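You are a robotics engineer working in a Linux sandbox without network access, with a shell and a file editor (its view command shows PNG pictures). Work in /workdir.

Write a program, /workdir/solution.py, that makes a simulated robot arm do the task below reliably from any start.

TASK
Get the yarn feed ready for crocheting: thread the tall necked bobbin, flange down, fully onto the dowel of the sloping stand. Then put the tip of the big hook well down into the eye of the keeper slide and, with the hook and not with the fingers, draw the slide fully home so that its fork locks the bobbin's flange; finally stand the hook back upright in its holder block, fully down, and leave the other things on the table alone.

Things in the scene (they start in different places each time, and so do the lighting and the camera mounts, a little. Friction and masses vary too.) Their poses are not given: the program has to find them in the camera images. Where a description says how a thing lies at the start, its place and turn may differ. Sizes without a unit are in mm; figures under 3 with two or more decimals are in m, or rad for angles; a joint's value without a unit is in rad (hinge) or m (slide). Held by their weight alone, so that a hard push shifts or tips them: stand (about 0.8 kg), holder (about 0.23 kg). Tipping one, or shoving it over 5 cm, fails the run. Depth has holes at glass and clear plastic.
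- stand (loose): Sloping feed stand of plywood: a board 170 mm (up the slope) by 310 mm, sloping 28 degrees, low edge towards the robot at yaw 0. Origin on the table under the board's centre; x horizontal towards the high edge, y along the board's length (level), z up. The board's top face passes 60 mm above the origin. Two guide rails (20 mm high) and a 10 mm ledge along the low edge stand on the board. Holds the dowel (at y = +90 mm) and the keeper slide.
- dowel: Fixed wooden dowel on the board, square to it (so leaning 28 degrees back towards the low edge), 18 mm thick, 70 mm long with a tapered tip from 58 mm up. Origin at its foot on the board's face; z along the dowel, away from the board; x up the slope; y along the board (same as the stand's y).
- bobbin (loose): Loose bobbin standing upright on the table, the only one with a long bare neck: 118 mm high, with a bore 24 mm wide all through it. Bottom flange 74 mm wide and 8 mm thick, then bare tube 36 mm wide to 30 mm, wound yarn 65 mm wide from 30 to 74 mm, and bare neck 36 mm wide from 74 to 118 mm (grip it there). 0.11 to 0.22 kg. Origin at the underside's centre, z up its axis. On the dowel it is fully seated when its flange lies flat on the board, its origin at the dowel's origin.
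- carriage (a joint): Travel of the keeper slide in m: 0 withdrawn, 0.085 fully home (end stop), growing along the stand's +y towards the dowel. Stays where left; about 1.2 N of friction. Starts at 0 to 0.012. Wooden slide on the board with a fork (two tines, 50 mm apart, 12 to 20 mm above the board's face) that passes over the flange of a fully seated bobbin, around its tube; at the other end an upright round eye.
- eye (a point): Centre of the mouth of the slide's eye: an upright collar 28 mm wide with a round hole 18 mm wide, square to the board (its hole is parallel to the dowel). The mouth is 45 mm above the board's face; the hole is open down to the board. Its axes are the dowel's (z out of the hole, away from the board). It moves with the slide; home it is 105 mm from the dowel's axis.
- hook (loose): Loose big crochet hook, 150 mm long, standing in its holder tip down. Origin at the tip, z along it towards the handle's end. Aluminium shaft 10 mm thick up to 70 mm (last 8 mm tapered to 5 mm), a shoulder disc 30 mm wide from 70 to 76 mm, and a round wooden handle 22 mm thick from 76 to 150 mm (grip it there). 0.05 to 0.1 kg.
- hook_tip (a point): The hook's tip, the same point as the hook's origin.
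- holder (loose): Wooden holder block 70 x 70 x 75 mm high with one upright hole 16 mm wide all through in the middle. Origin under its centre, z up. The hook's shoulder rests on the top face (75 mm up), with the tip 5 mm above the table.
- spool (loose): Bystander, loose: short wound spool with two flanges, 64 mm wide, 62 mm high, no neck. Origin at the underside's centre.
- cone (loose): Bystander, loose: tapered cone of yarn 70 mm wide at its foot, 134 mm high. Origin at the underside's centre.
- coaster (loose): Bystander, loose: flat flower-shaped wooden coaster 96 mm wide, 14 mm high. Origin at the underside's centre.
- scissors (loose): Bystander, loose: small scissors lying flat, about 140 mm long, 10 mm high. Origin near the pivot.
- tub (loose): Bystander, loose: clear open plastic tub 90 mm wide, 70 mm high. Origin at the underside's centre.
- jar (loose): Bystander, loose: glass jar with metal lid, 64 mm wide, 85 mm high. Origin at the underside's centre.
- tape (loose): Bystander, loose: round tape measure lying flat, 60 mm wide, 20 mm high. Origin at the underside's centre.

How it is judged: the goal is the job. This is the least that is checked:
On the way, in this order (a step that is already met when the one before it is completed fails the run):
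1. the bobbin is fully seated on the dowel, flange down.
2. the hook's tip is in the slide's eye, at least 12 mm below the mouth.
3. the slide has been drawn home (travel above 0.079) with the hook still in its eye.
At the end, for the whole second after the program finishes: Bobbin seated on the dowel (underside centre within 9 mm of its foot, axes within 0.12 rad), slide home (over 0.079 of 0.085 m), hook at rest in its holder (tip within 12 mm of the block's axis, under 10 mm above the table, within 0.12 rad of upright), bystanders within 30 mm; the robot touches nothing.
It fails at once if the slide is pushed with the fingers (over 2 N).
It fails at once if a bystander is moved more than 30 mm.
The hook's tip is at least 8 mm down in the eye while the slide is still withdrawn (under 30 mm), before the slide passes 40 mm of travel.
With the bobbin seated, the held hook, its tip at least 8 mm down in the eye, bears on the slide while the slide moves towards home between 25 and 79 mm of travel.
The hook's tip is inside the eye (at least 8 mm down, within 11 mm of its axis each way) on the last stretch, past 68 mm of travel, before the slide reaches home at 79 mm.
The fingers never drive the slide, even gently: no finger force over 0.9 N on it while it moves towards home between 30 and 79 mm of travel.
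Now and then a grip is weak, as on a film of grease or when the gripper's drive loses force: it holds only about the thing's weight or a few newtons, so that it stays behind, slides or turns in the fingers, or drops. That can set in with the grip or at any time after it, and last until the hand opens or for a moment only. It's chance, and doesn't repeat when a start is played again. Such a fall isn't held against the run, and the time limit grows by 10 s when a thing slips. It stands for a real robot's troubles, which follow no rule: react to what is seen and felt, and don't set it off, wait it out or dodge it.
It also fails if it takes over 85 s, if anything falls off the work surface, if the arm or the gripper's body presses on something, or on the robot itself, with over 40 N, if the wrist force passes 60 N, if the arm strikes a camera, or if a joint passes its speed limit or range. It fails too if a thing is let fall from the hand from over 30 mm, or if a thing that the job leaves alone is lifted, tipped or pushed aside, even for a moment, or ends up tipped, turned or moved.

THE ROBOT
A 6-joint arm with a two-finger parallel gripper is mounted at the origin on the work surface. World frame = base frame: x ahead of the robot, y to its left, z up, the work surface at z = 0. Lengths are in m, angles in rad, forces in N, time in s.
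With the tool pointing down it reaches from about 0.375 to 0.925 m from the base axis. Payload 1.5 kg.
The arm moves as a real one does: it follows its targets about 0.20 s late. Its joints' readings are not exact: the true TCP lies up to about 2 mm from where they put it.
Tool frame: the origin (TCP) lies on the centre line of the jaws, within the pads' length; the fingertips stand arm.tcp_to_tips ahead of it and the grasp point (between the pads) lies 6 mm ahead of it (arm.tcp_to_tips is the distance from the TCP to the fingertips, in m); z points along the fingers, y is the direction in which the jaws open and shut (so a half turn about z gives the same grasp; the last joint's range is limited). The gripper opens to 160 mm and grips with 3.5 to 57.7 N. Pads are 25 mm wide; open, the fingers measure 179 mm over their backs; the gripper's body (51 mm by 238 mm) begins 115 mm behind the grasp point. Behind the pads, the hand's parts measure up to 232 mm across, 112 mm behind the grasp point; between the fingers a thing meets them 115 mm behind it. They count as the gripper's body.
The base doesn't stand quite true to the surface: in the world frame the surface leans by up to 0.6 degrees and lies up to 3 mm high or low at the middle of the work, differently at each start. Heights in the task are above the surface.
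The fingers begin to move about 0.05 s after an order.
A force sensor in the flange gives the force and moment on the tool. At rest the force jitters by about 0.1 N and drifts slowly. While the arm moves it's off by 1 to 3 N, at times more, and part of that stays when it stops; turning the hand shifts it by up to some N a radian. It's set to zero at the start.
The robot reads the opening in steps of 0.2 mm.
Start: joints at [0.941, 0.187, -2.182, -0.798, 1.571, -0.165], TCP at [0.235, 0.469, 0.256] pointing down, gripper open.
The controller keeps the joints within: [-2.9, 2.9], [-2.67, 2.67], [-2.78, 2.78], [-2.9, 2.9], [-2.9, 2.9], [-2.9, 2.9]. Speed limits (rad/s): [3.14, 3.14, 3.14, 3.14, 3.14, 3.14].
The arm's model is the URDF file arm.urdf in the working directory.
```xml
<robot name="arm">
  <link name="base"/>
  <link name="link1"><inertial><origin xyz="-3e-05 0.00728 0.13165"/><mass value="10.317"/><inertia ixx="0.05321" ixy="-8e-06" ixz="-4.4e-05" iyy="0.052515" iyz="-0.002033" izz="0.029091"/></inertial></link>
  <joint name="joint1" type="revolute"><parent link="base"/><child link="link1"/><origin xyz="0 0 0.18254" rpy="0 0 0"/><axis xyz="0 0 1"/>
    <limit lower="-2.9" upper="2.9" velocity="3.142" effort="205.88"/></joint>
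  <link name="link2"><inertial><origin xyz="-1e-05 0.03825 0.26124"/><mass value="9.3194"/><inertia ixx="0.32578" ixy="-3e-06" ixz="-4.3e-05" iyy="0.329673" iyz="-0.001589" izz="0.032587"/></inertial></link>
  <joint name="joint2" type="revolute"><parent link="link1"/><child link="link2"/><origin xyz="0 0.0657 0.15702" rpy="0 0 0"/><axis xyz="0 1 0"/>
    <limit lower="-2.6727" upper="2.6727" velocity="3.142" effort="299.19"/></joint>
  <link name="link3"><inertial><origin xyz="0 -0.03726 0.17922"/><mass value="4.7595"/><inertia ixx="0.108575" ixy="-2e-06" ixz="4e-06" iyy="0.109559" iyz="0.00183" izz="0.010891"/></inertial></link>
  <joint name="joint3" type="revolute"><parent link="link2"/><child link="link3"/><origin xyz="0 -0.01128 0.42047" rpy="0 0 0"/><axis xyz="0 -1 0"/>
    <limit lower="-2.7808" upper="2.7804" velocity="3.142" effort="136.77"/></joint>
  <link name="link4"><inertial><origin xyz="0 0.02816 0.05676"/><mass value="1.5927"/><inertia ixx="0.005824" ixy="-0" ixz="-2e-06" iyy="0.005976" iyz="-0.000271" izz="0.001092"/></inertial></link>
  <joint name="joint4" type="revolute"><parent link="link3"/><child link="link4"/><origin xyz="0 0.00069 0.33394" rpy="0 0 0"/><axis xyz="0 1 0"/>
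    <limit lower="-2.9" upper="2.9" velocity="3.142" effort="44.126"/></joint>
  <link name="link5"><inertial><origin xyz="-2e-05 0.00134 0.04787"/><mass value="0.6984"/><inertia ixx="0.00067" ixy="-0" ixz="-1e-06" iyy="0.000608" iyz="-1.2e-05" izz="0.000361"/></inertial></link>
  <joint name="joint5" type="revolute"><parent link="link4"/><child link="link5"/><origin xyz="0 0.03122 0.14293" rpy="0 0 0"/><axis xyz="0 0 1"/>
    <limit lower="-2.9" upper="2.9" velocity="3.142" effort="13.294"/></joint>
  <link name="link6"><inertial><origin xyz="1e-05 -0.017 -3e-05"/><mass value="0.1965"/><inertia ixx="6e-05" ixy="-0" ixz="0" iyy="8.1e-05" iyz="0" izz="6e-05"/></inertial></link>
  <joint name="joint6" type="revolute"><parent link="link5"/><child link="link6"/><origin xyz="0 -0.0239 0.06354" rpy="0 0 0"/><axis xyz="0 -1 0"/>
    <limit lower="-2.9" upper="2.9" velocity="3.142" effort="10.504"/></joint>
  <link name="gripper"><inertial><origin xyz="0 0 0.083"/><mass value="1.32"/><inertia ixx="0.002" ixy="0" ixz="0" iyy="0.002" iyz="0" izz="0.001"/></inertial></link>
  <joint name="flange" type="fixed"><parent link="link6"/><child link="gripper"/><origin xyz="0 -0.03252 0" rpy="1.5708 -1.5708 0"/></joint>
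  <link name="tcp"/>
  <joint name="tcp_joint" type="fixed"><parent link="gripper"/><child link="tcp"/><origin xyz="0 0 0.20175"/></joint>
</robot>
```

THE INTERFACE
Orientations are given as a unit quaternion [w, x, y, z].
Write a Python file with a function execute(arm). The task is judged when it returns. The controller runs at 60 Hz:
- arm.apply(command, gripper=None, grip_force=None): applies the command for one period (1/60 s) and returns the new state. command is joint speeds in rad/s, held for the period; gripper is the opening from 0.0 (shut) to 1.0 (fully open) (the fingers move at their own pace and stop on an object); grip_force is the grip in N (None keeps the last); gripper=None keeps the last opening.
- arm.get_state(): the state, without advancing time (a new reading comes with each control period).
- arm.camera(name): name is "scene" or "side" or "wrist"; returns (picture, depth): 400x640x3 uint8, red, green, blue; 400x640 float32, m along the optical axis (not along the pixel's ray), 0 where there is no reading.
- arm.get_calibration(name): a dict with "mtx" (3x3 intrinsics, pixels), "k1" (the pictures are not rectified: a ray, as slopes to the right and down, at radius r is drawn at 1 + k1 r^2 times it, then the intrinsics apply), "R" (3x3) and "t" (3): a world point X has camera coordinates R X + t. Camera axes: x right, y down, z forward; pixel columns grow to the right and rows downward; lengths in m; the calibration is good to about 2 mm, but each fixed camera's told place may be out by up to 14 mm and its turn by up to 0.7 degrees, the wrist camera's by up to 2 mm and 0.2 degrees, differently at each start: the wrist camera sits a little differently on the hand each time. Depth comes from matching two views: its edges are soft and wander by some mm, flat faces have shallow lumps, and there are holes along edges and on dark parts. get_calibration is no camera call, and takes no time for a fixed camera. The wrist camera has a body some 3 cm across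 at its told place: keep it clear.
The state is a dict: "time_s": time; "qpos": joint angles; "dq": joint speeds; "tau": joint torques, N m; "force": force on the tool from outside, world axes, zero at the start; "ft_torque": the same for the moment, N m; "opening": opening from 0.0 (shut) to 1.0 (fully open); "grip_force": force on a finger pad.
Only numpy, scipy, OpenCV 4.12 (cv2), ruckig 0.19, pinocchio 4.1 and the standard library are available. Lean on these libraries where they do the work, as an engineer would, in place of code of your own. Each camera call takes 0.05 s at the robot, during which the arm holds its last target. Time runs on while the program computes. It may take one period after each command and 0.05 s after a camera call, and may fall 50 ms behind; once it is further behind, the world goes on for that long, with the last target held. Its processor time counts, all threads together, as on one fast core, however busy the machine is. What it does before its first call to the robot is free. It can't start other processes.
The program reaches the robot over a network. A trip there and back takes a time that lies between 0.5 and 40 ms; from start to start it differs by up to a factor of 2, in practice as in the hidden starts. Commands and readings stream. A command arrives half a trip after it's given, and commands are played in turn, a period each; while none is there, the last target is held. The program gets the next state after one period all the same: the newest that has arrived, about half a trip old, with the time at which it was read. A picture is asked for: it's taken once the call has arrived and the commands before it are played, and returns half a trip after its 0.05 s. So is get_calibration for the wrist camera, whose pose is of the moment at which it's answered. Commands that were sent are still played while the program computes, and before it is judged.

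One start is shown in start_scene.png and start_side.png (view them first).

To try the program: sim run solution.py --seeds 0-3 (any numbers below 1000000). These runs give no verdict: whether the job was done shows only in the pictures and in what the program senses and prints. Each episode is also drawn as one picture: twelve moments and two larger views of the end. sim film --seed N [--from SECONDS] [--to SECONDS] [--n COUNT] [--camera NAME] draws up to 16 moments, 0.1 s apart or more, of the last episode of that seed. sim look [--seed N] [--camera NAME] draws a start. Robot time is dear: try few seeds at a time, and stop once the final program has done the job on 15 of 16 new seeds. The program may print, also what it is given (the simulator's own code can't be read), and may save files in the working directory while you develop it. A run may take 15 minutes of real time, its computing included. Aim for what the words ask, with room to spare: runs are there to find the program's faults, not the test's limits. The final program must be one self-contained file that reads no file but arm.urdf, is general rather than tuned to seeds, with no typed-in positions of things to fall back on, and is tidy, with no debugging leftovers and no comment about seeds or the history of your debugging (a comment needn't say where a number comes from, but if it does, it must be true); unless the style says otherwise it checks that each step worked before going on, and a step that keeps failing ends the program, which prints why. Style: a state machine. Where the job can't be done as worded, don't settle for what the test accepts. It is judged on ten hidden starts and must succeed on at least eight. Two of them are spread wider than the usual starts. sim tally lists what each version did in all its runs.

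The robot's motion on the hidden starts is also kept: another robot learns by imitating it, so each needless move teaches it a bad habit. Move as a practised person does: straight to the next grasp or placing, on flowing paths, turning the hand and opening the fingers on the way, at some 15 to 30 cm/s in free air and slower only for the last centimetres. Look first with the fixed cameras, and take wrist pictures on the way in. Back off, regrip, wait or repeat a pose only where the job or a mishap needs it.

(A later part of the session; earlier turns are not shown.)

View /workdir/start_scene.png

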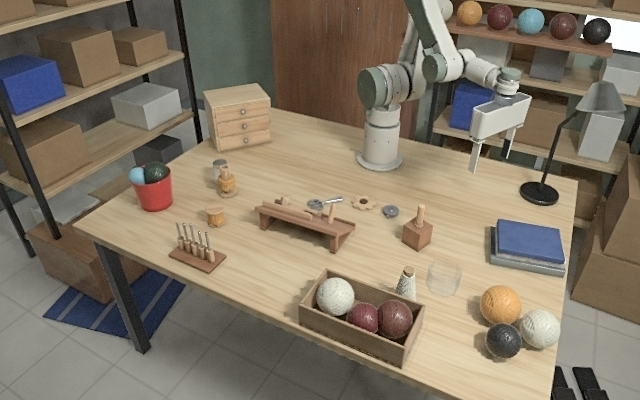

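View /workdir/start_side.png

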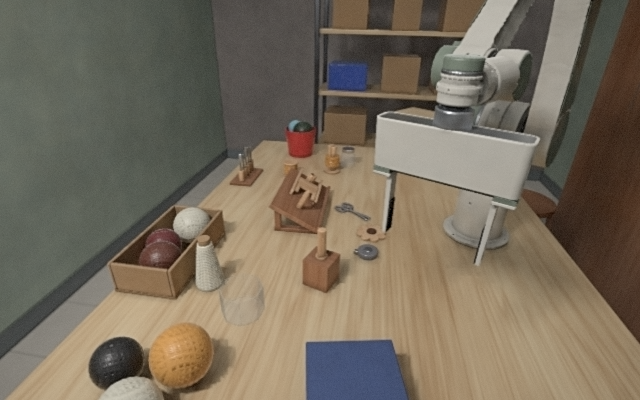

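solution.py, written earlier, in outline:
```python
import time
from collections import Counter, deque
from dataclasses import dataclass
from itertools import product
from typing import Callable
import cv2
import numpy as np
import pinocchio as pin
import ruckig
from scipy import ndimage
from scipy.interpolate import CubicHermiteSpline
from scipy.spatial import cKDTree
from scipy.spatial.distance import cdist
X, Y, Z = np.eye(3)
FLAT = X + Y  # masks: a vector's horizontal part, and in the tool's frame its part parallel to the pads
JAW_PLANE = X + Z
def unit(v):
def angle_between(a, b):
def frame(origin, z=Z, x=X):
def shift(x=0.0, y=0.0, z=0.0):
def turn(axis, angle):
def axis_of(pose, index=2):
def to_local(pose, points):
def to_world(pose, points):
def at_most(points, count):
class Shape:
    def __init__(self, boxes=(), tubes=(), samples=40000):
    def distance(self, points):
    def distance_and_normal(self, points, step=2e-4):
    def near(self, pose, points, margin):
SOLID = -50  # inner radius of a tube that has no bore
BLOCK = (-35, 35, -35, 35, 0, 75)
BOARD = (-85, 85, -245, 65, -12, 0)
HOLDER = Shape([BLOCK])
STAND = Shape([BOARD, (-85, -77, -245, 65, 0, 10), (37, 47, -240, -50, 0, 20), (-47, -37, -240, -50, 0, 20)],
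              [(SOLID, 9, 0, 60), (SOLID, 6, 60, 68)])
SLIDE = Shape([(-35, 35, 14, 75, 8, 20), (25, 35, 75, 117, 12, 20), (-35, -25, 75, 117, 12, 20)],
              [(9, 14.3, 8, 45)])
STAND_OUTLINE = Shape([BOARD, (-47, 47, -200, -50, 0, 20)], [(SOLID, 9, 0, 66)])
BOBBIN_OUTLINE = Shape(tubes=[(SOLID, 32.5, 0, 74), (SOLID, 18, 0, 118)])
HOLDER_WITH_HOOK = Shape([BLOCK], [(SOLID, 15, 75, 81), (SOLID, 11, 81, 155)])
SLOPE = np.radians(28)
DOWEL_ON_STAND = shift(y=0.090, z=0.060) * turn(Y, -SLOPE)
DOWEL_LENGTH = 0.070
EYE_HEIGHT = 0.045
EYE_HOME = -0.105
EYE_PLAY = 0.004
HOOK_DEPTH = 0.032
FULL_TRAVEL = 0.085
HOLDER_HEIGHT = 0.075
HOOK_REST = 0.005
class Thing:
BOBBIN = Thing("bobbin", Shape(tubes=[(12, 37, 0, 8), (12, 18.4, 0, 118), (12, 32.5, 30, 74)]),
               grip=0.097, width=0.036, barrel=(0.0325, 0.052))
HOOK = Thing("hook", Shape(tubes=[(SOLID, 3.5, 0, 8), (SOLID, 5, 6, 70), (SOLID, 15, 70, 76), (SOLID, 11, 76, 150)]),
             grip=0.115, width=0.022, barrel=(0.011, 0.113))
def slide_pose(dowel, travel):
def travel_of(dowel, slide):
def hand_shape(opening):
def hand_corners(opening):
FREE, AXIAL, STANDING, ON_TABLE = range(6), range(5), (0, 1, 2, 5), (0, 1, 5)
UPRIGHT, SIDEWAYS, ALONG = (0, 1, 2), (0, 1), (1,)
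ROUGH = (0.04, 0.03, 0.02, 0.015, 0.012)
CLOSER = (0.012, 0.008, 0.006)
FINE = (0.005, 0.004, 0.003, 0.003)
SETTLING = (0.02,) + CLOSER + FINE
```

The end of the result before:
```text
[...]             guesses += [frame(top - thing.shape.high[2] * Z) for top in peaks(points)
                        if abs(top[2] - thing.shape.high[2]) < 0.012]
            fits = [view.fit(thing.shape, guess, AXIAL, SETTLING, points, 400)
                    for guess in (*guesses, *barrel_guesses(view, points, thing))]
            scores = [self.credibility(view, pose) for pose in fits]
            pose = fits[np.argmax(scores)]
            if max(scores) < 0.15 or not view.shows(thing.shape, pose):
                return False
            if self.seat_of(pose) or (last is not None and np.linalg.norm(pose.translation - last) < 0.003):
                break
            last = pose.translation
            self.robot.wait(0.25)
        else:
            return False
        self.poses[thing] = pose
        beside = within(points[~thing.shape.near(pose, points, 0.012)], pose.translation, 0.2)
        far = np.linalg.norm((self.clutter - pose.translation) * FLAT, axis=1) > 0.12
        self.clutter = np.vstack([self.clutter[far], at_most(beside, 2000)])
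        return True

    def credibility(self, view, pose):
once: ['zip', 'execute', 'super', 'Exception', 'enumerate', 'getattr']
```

```bash
cd /workdir; sim run solution.py --seeds 1000-1007 | tee f1.txt
```

```text
seed 1000: ran (22.27 s, 0.14 s of it while the program computed)
  peaks (forces smoothed over 0.04 s; joint_speed as a share of its limit): {'wrist_N': 6.23, 'joint_speed': 0.36}
  printed:
    Done: the bobbin is seated and locked, and the hook is back in its holder.
seed 1001: ran (26.39 s, 0.19 s of it while the program computed)
  peaks (forces smoothed over 0.04 s; joint_speed as a share of its limit): {'wrist_N': 8.1, 'joint_speed': 0.32}
  printed:
    In state 'fetch': the grip on the hook lost its force; going on with 'regrip'.
    In state 'fetch': the grip on the hook lost its force; going on with 'regrip'.
    Done: the bobbin is seated and locked, and the hook is back in its holder.
seed 1002: ran (23.72 s, 0.17 s of it while the program computed)
  peaks (forces smoothed over 0.04 s; joint_speed as a share of its limit): {'wrist_N': 12.11, 'joint_speed': 0.32}
  printed:
    Done: the bobbin is seated and locked, and the hook is back in its holder.
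seed 1003: ran (22.51 s, 0.17 s of it while the program computed)
  peaks (forces smoothed over 0.04 s; joint_speed as a share of its limit): {'wrist_N': 11.42, 'joint_speed': 0.44}
  printed:
    Done: the bobbin is seated and locked, and the hook is back in its holder.
seed 1004: ran (23.42 s, 0.12 s of it while the program computed)
  peaks (forces smoothed over 0.04 s; joint_speed as a share of its limit): {'wrist_N': 7.51, 'joint_speed': 0.39}
  printed:
    Done: the bobbin is seated and locked, and the hook is back in its holder.
seed 1005: ran (24.35 s, 0.12 s of it while the program computed)
  peaks (forces smoothed over 0.04 s; joint_speed as a share of its limit): {'wrist_N': 6.89, 'joint_speed': 0.49}
  printed:
    Done: the bobbin is seated and locked, and the hook is back in its holder.
seed 1006: ran (24.96 s, 0.2 s of it while the program computed)
  peaks (forces smoothed over 0.04 s; joint_speed as a share of its limit): {'wrist_N': 4.14, 'joint_speed': 0.48}
  printed:
    In state 'thread': the grip on the bobbin lost its force; going on with 'regrip'.
    In state 'regrip': the bobbin slipped out of the fingers; going on with 'search'.
    Done: the bobbin is seated and locked, and the hook is back in its holder.
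seed 1007: ran (20.77 s, 0.12 s of it while the program computed)
  peaks (forces smoothed over 0.04 s; joint_speed as a share of its limit): {'wrist_N': 4.55, 'joint_speed': 0.43}
  printed:
    Done: the bobbin is seated and locked, and the hook is back in its holder.
seed 1000 drawn, picture: /workdir/pics/film_81_1000.png
seed 1001 drawn, picture: /workdir/pics/film_81_1001.png
seed 1002 drawn, picture: /workdir/pics/film_81_1002.png
seed 1003 drawn, picture: /workdir/pics/film_81_1003.png
seed 1004 drawn, picture: /workdir/pics/film_81_1004.png
seed 1005 drawn, picture: /workdir/pics/film_81_1005.png
seed 1006 drawn, picture: /workdir/pics/film_81_1006.png
seed 1007 drawn, picture: /workdir/pics/film_81_1007.png
8 run
```

```bash
cd /workdir; sim run solution.py --seeds 1008-1015 | tee f2.txt | grep -v drawn; python3 - <<'E'
import cv2,glob,numpy as np
for k,a in enumerate((1000,1008)):
    ims=[]
    for s in range(a,a+8):
        im=cv2.imread(sorted(glob.glob(f'/workdir/pics/film_*_{s}.png'))[-1]);e=cv2.resize(im[675:],None,fx=.75,fy=.75,interpolation=cv2.INTER_AREA);cv2.putText(e,str(s),(5,40),0,.8,(0,0,255),2);ims.append(e)
    cv2.imwrite(f'/workdir/e{k}.png',np.vstack([np.hstack(ims[i:i+2]) for i in range(0,8,2)]))
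E
sim film --seed 1006 --from 4 --to 11 --n 16 --camera side
```

View /workdir/e0.png

View /workdir/e1.png

```text
seed 1008: ran (21.18 s, 0.15 s of it while the program computed)
  peaks (forces smoothed over 0.04 s; joint_speed as a share of its limit): {'wrist_N': 10.29, 'joint_speed': 0.34}
  printed:
    Done: the bobbin is seated and locked, and the hook is back in its holder.
seed 1009: ran (20.26 s, 0.12 s of it while the program computed)
  peaks (forces smoothed over 0.04 s; joint_speed as a share of its limit): {'wrist_N': 14.02, 'joint_speed': 0.39}
  printed:
    Done: the bobbin is seated and locked, and the hook is back in its holder.
seed 1010: ran (21.08 s, 0.18 s of it while the program computed)
  peaks (forces smoothed over 0.04 s; joint_speed as a share of its limit): {'wrist_N': 13.43, 'joint_speed': 0.37}
  printed:
    Done: the bobbin is seated and locked, and the hook is back in its holder.
seed 1011: ran (22.19 s, 0.11 s of it while the program computed)
  peaks (forces smoothed over 0.04 s; joint_speed as a share of its limit): {'wrist_N': 7.25, 'joint_speed': 0.33}
  printed:
    Done: the bobbin is seated and locked, and the hook is back in its holder.
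seed 1012: ran (24.68 s, 0.12 s of it while the program computed)
  peaks (forces smoothed over 0.04 s; joint_speed as a share of its limit): {'wrist_N': 7.44, 'joint_speed': 0.43}
  printed:
    Done: the bobbin is seated and locked, and the hook is back in its holder.
seed 1013: ran (24.63 s, 0.1 s of it while the program computed)
  peaks (forces smoothed over 0.04 s; joint_speed as a share of its limit): {'wrist_N': 5.82, 'joint_speed': 0.27}
  printed:
    Done: the bobbin is seated and locked, and the hook is back in its holder.
seed 1014: ran (21.32 s, 0.13 s of it while the program computed)
  peaks (forces smoothed over 0.04 s; joint_speed as a share of its limit): {'wrist_N': 7.49, 'joint_speed': 0.36}
  printed:
    Done: the bobbin is seated and locked, and the hook is back in its holder.
seed 1015: ran (23.39 s, 0.21 s of it while the program computed)
  peaks (forces smoothed over 0.04 s; joint_speed as a share of its limit): {'wrist_N': 5.22, 'joint_speed': 0.32}
  printed:
    In state 'fetch': the grip on the hook lost its force; going on with 'regrip'.
    Done: the bobbin is seated and locked, and the hook is back in its holder.
8 run
picture: /workdir/pics/part_1_1006.png
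```

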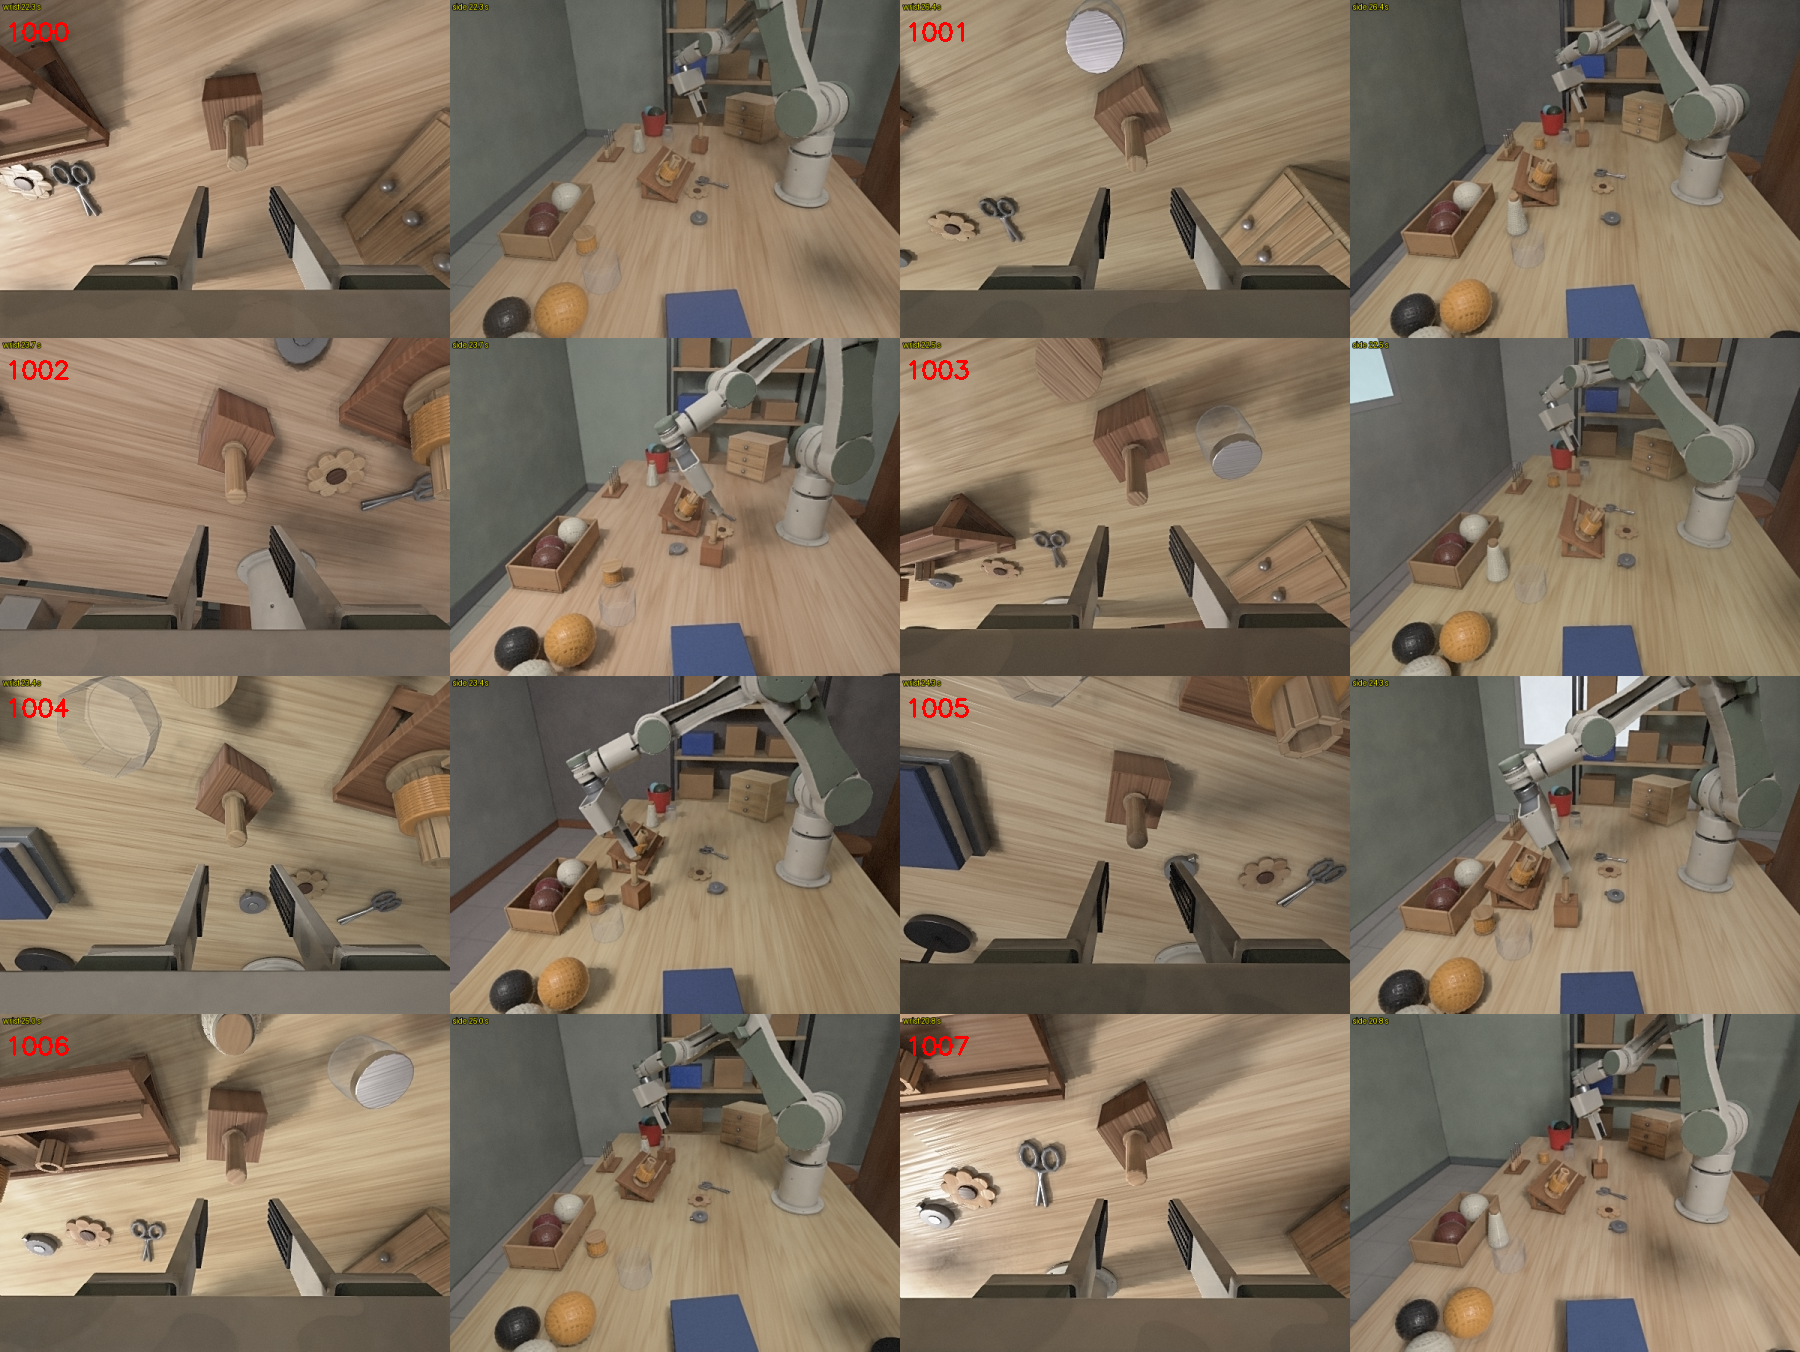

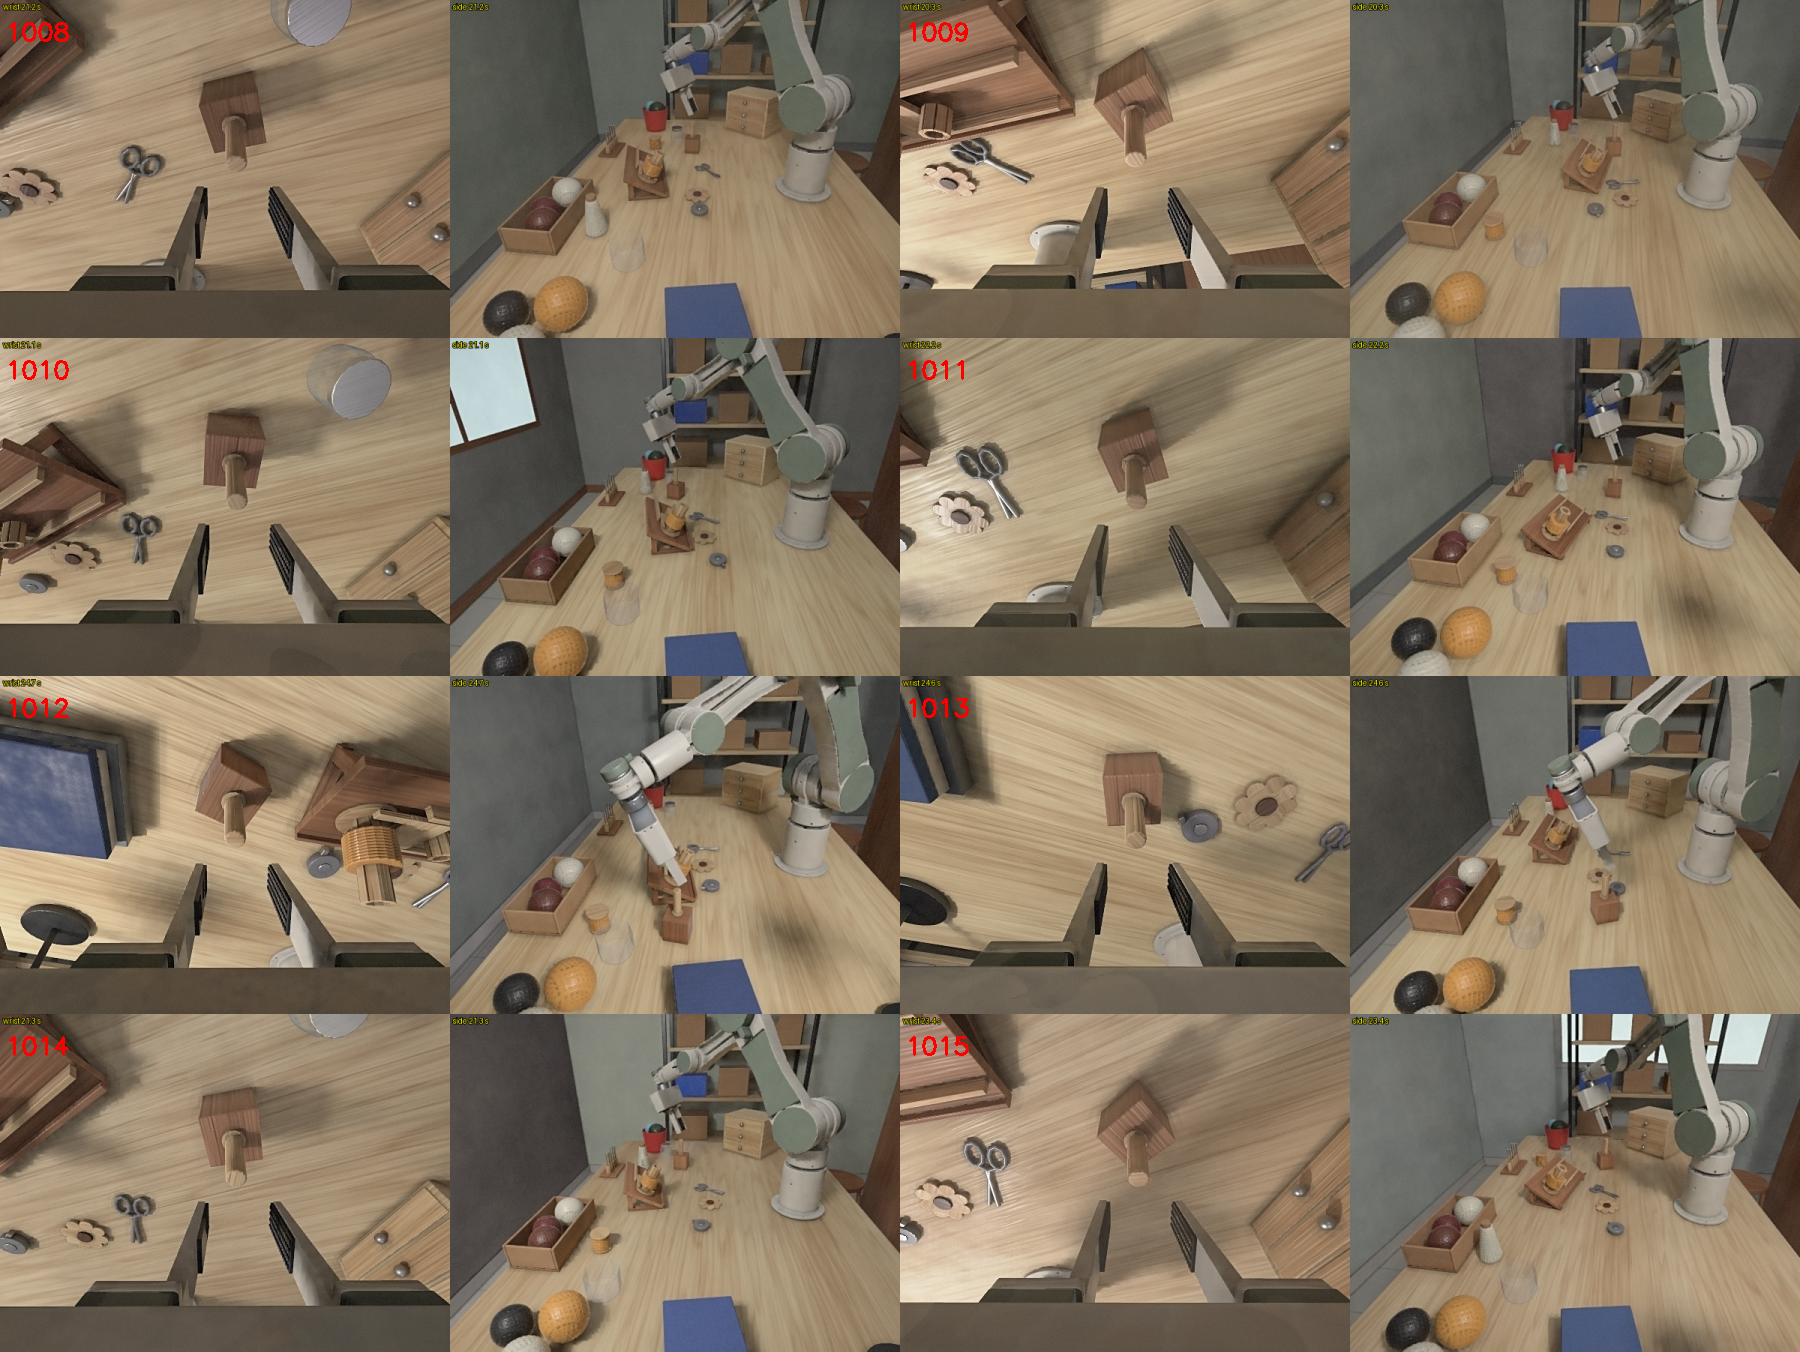

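```bash
cd /workdir; sim film --seed 1006 --from 2.6 --to 7.1 --n 16 --camera side; python3 - <<'E'
import cv2,glob,numpy as np
ims=[]
for s in range(1000,1016):
    im=cv2.imread(sorted(glob.glob(f'/workdir/pics/film_*_{s}.png'))[-1]);a=im[:225,:300].astype(int);b=im[450:675,900:].astype(int)
    d=(abs(a-b).max(2)*3).clip(0,255).astype(np.uint8);o=(a*.55).astype(np.uint8);o[...,2]=np.maximum(o[...,2],d)
    o=cv2.resize(o[70:190,40:270],None,fx=1.8,fy=1.8);cv2.putText(o,str(s),(5,205),0,.6,(255,255,255),1);ims.append(o)
cv2.imwrite('/workdir/m.png',np.vstack([np.hstack(ims[i:i+4]) for i in range(0,16,4)]))
E
sim tally solution.py | tail -8; ls pics | grep part
```

View /workdir/m.png

View /workdir/pics/part_2_1006.png

```text
picture: /workdir/pics/part_2_1006.png
version 12, dev/h.py: 8 runs, on seeds 20-27; peak wrist force 13 N, highest fall 0 mm, largest shift of a thing to be left alone 0 mm
version 13, dev/f_s1.py: 2 runs, on seeds 30; peak wrist force 12 N, highest fall 0 mm, largest shift of a thing to be left alone 0 mm
version 14, dev/f_s2.py: 2 runs, on seeds 31; peak wrist force 7 N, highest fall 0 mm, largest shift of a thing to be left alone 0 mm
version 15, dev/f_s3.py: 3 runs, on seeds 32,34; peak wrist force 10 N, highest fall 0 mm, largest shift of a thing to be left alone 0 mm
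version 16, dev/f_s4.py: 2 runs, on seeds 33; peak wrist force 20 N, highest fall 0 mm, largest shift of a thing to be left alone 0 mm
version 17, dev/f_s5.py: 2 runs, on seeds 34; peak wrist force 11 N, highest fall 1 mm, largest shift of a thing to be left alone 0 mm
version 18, dev/f_gr.py: 2 runs, on seeds 35-36; peak wrist force 8 N, highest fall 0 mm, largest shift of a thing to be left alone 0 mm
version 19, solution.py as it stands: 16 runs, on seeds 1000-1015; peak wrist force 14 N, highest fall 32 mm, largest shift of a thing to be left alone 0 mm
part_0_3.png
part_1_1006.png
part_2_1006.png
```

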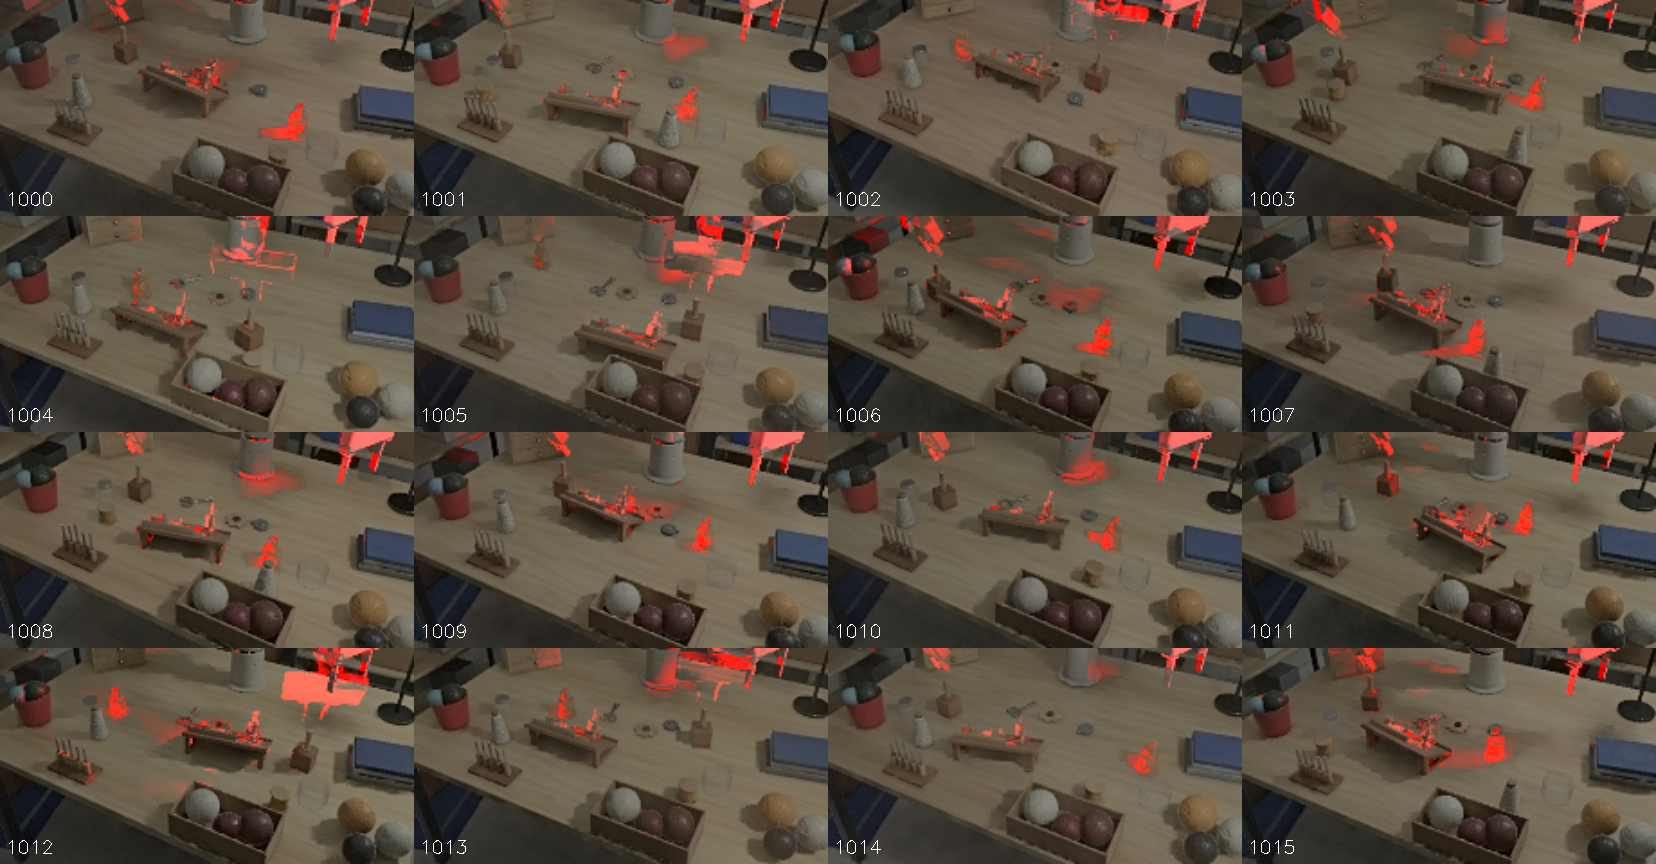

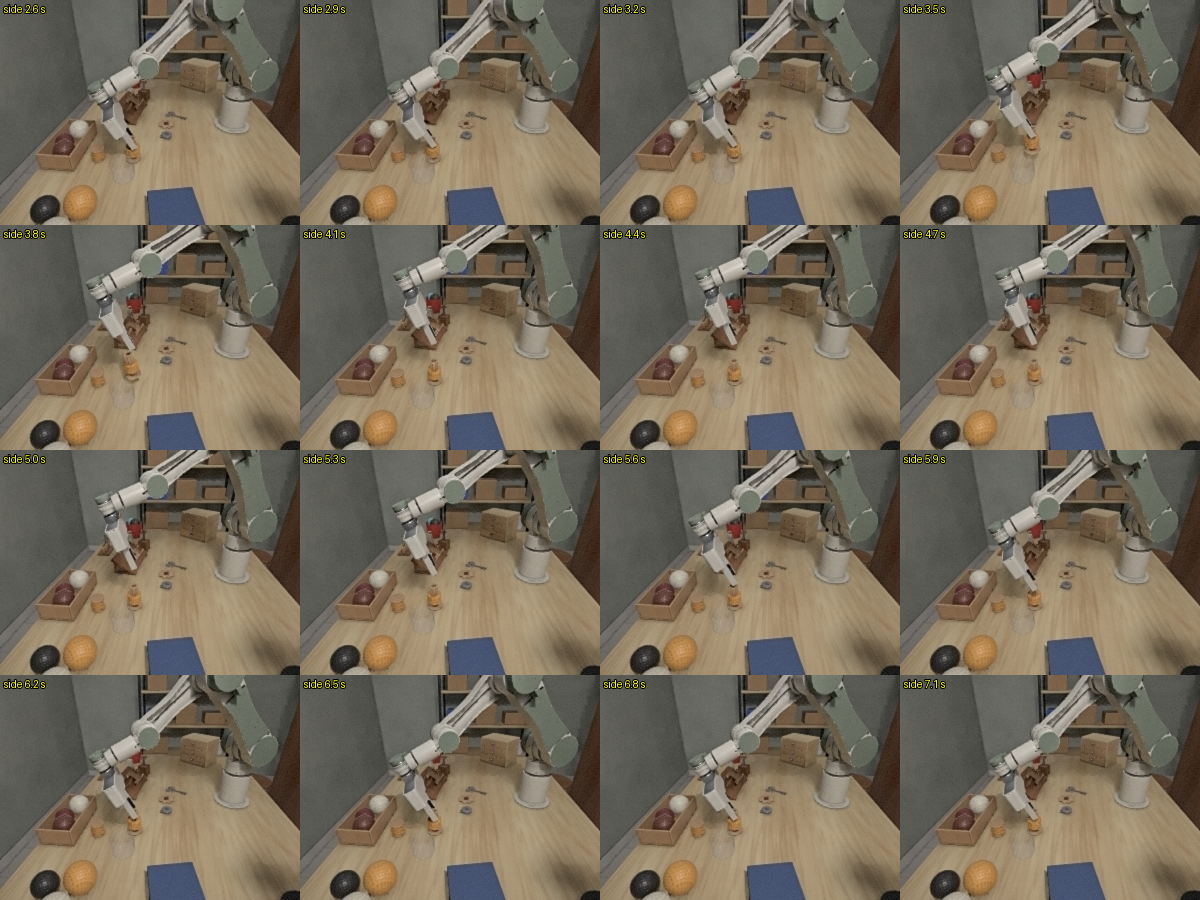

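```bash
cd /workdir; sim tally; rm -f a.png b.png m.png m2.png e0.png e1.png o.txt f1.txt f2.txt; grep -nE "open\(|pickle|seed|print" solution.py; ls
```

```text
versions 1-7: 46 runs
version 8, dev/f_b.py: 1 runs, on seeds 14; peak wrist force 8 N, highest fall 82 mm, largest shift of a thing to be left alone 0 mm
version 9, dev/f_e.py: 3 runs, on seeds 15; peak wrist force 7 N, highest fall 61 mm, largest shift of a thing to be left alone 65 mm
version 10, dev/f_d.py: 1 runs, on seeds 16; peak wrist force 13 N, highest fall 27 mm, largest shift of a thing to be left alone 0 mm
version 11, dev/f_g.py: 1 runs, on seeds 19; peak wrist force 17 N, highest fall 54 mm, largest shift of a thing to be left alone 0 mm
version 12, dev/h.py: 8 runs, on seeds 20-27; peak wrist force 13 N, highest fall 0 mm, largest shift of a thing to be left alone 0 mm
version 13, dev/f_s1.py: 2 runs, on seeds 30; peak wrist force 12 N, highest fall 0 mm, largest shift of a thing to be left alone 0 mm
version 14, dev/f_s2.py: 2 runs, on seeds 31; peak wrist force 7 N, highest fall 0 mm, largest shift of a thing to be left alone 0 mm
version 15, dev/f_s3.py: 3 runs, on seeds 32,34; peak wrist force 10 N, highest fall 0 mm, largest shift of a thing to be left alone 0 mm
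version 16, dev/f_s4.py: 2 runs, on seeds 33; peak wrist force 20 N, highest fall 0 mm, largest shift of a thing to be left alone 0 mm
version 17, dev/f_s5.py: 2 runs, on seeds 34; peak wrist force 11 N, highest fall 1 mm, largest shift of a thing to be left alone 0 mm
version 18, dev/f_gr.py: 2 runs, on seeds 35-36; peak wrist force 8 N, highest fall 0 mm, largest shift of a thing to be left alone 0 mm
version 19, solution.py as it stands: 16 runs, on seeds 1000-1015; peak wrist force 14 N, highest fall 32 mm, largest shift of a thing to be left alone 0 mm
787:                    print(f"Giving up in state '{self.state}': {failure}.")
791:                print(f"In state '{self.state}': {failure}; going on with '{failure.state}'.")
793:        print("Done: the bobbin is seated and locked, and the hook is back in its holder.")
all.log
arm.urdf
data
dev
pics
solution.py
start_scene.png
start_side.png
```

```bash
cd /workdir; python3 - <<'E'
import cv2,pickle,numpy as np,sys
sys.path.insert(0,'.')
from solution import *
d=pickle.load(open('data/run/s15.pkl','rb'));L=Lens(d['cal']['wrist'])
x,y=np.meshgrid(np.arange(.55,.2,-.001),np.arange(.25,-.25,-.001),indexing='ij');P=np.c_[x.ravel(),y.ravel(),np.full(x.size,.008)]
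ims=[]
for i in (8,9,10,13,14,16,17,22):
    p=d['pics'][i];u=L.project(to_local(pin.SE3(p['pose']),P)).astype(np.float32).reshape(*x.shape,2)
    im=cv2.remap(p['im'][0][...,::-1].copy(),u[...,0],u[...,1],1);cv2.putText(im,f"p{i} {p['b']['time_s']:.1f}s",(5,20),0,.6,(0,0,255),2)
    for k in range(0,500,50): im[:,k]//=2
    for k in range(0,350,50): im[k]//=2
    ims.append(im)
cv2.imwrite('m.png',np.vstack([np.hstack(ims[i:i+2]) for i in range(0,8,2)]))
ims=[cv2.resize(np.hstack([im[60:150,90:220],im[510:600,990:1120]]),None,fx=4,fy=4,interpolation=cv2.INTER_CUBIC) for im in (cv2.imread(f'pics/film_{k}_15.png') for k in (47,49,51))]
cv2.imwrite('m2.png',np.vstack(ims))
E
```

View /workdir/m.png

View /workdir/m2.png

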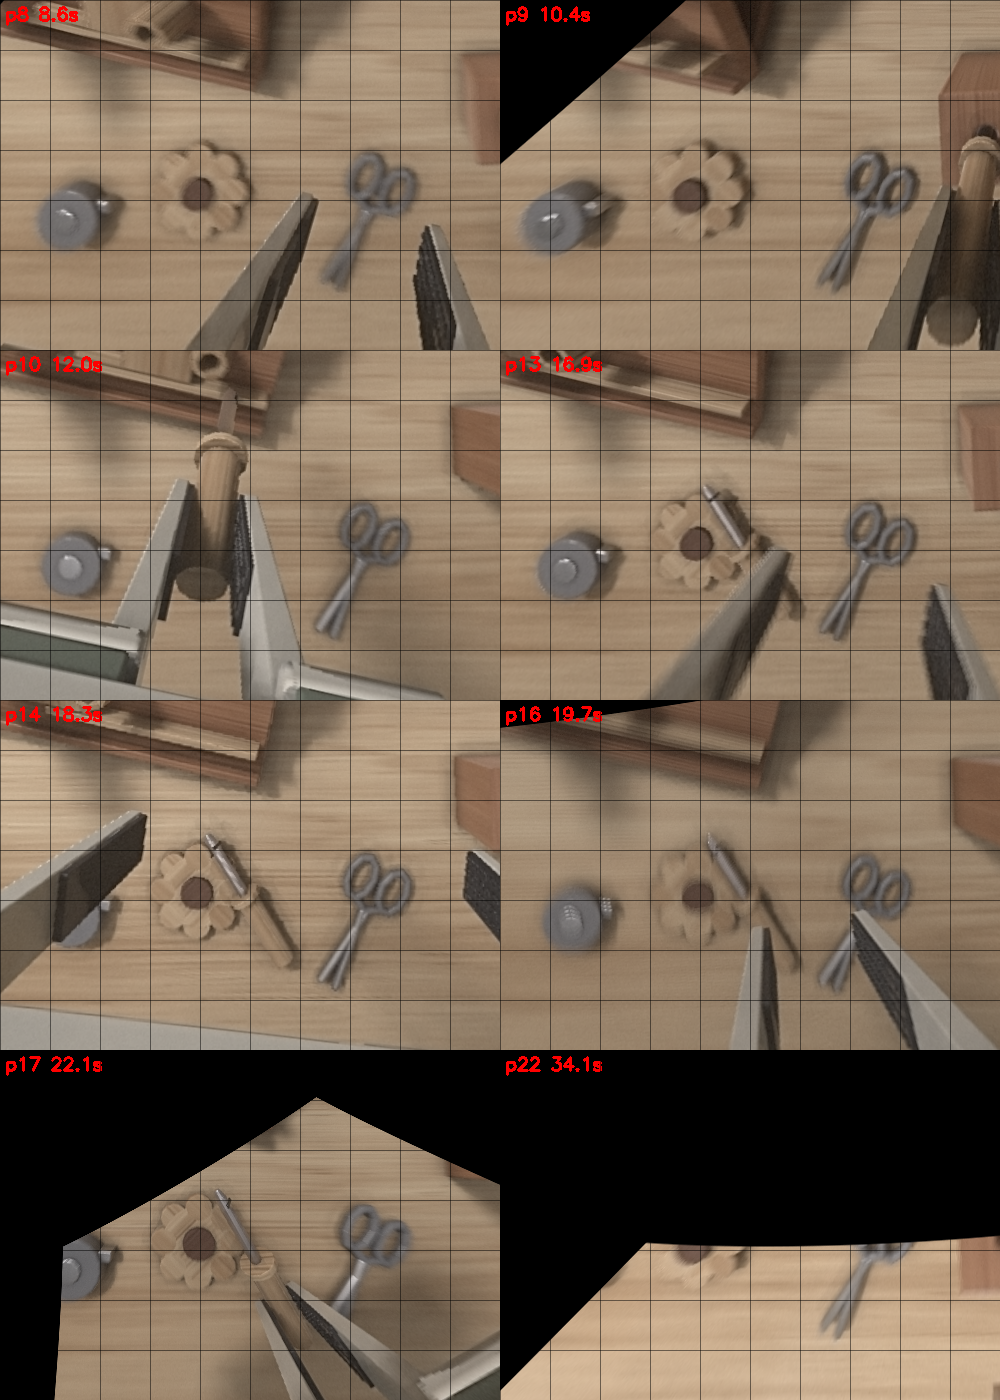

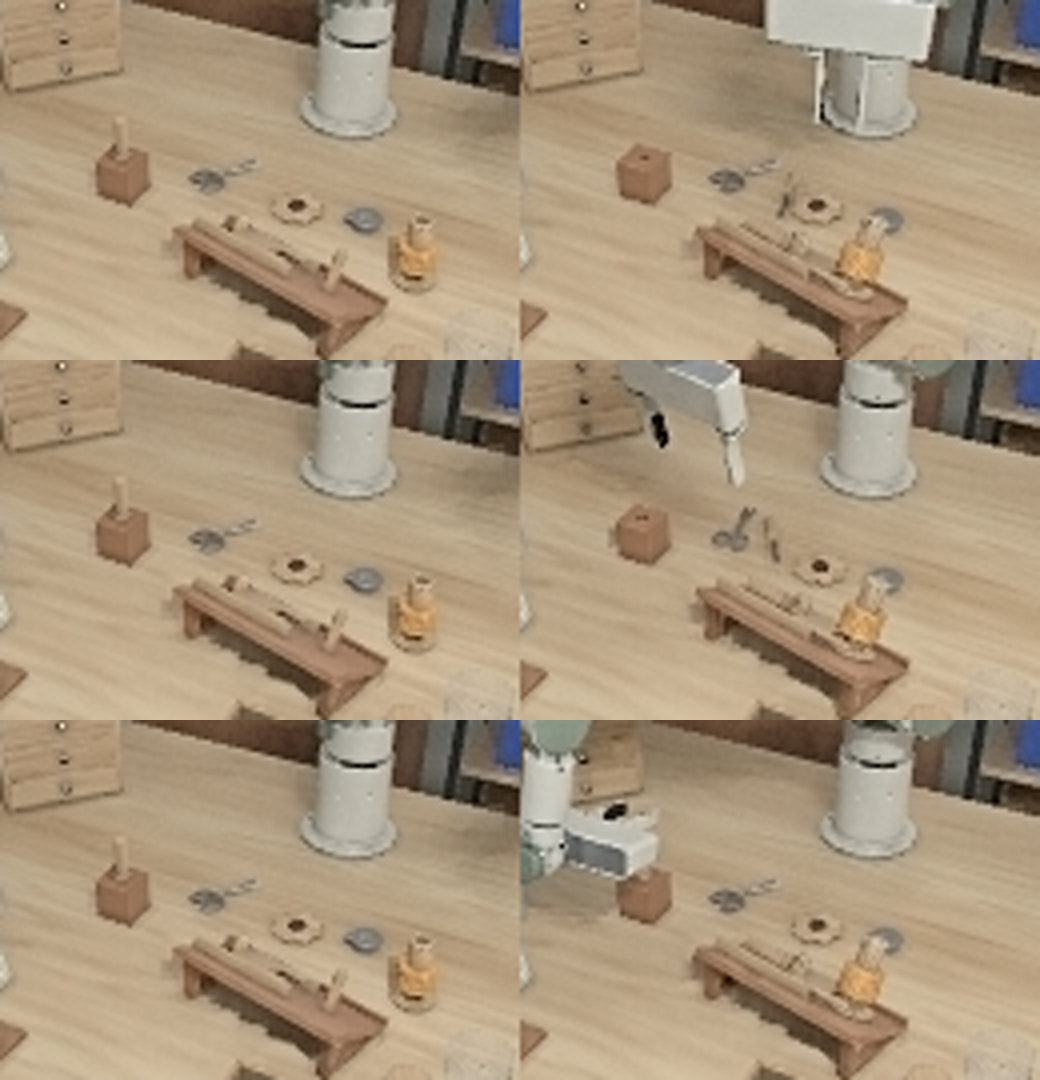

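```bash
cd /workdir; grep -E "^####|^seed.*(ran|stopped)|Done|Giving" all.log | grep -A2 "f_s5" | tail -3; rm -f m.png m2.png; sim tally solution.py | tail -1
```

```text
#### dev/f_s5.py
seed 34: ran (39.77 s, 0.18 s of it while the program computed)
    Done: the bobbin is seated and locked, and the hook is back in its holder.
version 19, solution.py as it stands: 16 runs, on seeds 1000-1015; peak wrist force 14 N, highest fall 32 mm, largest shift of a thing to be left alone 0 mm
```

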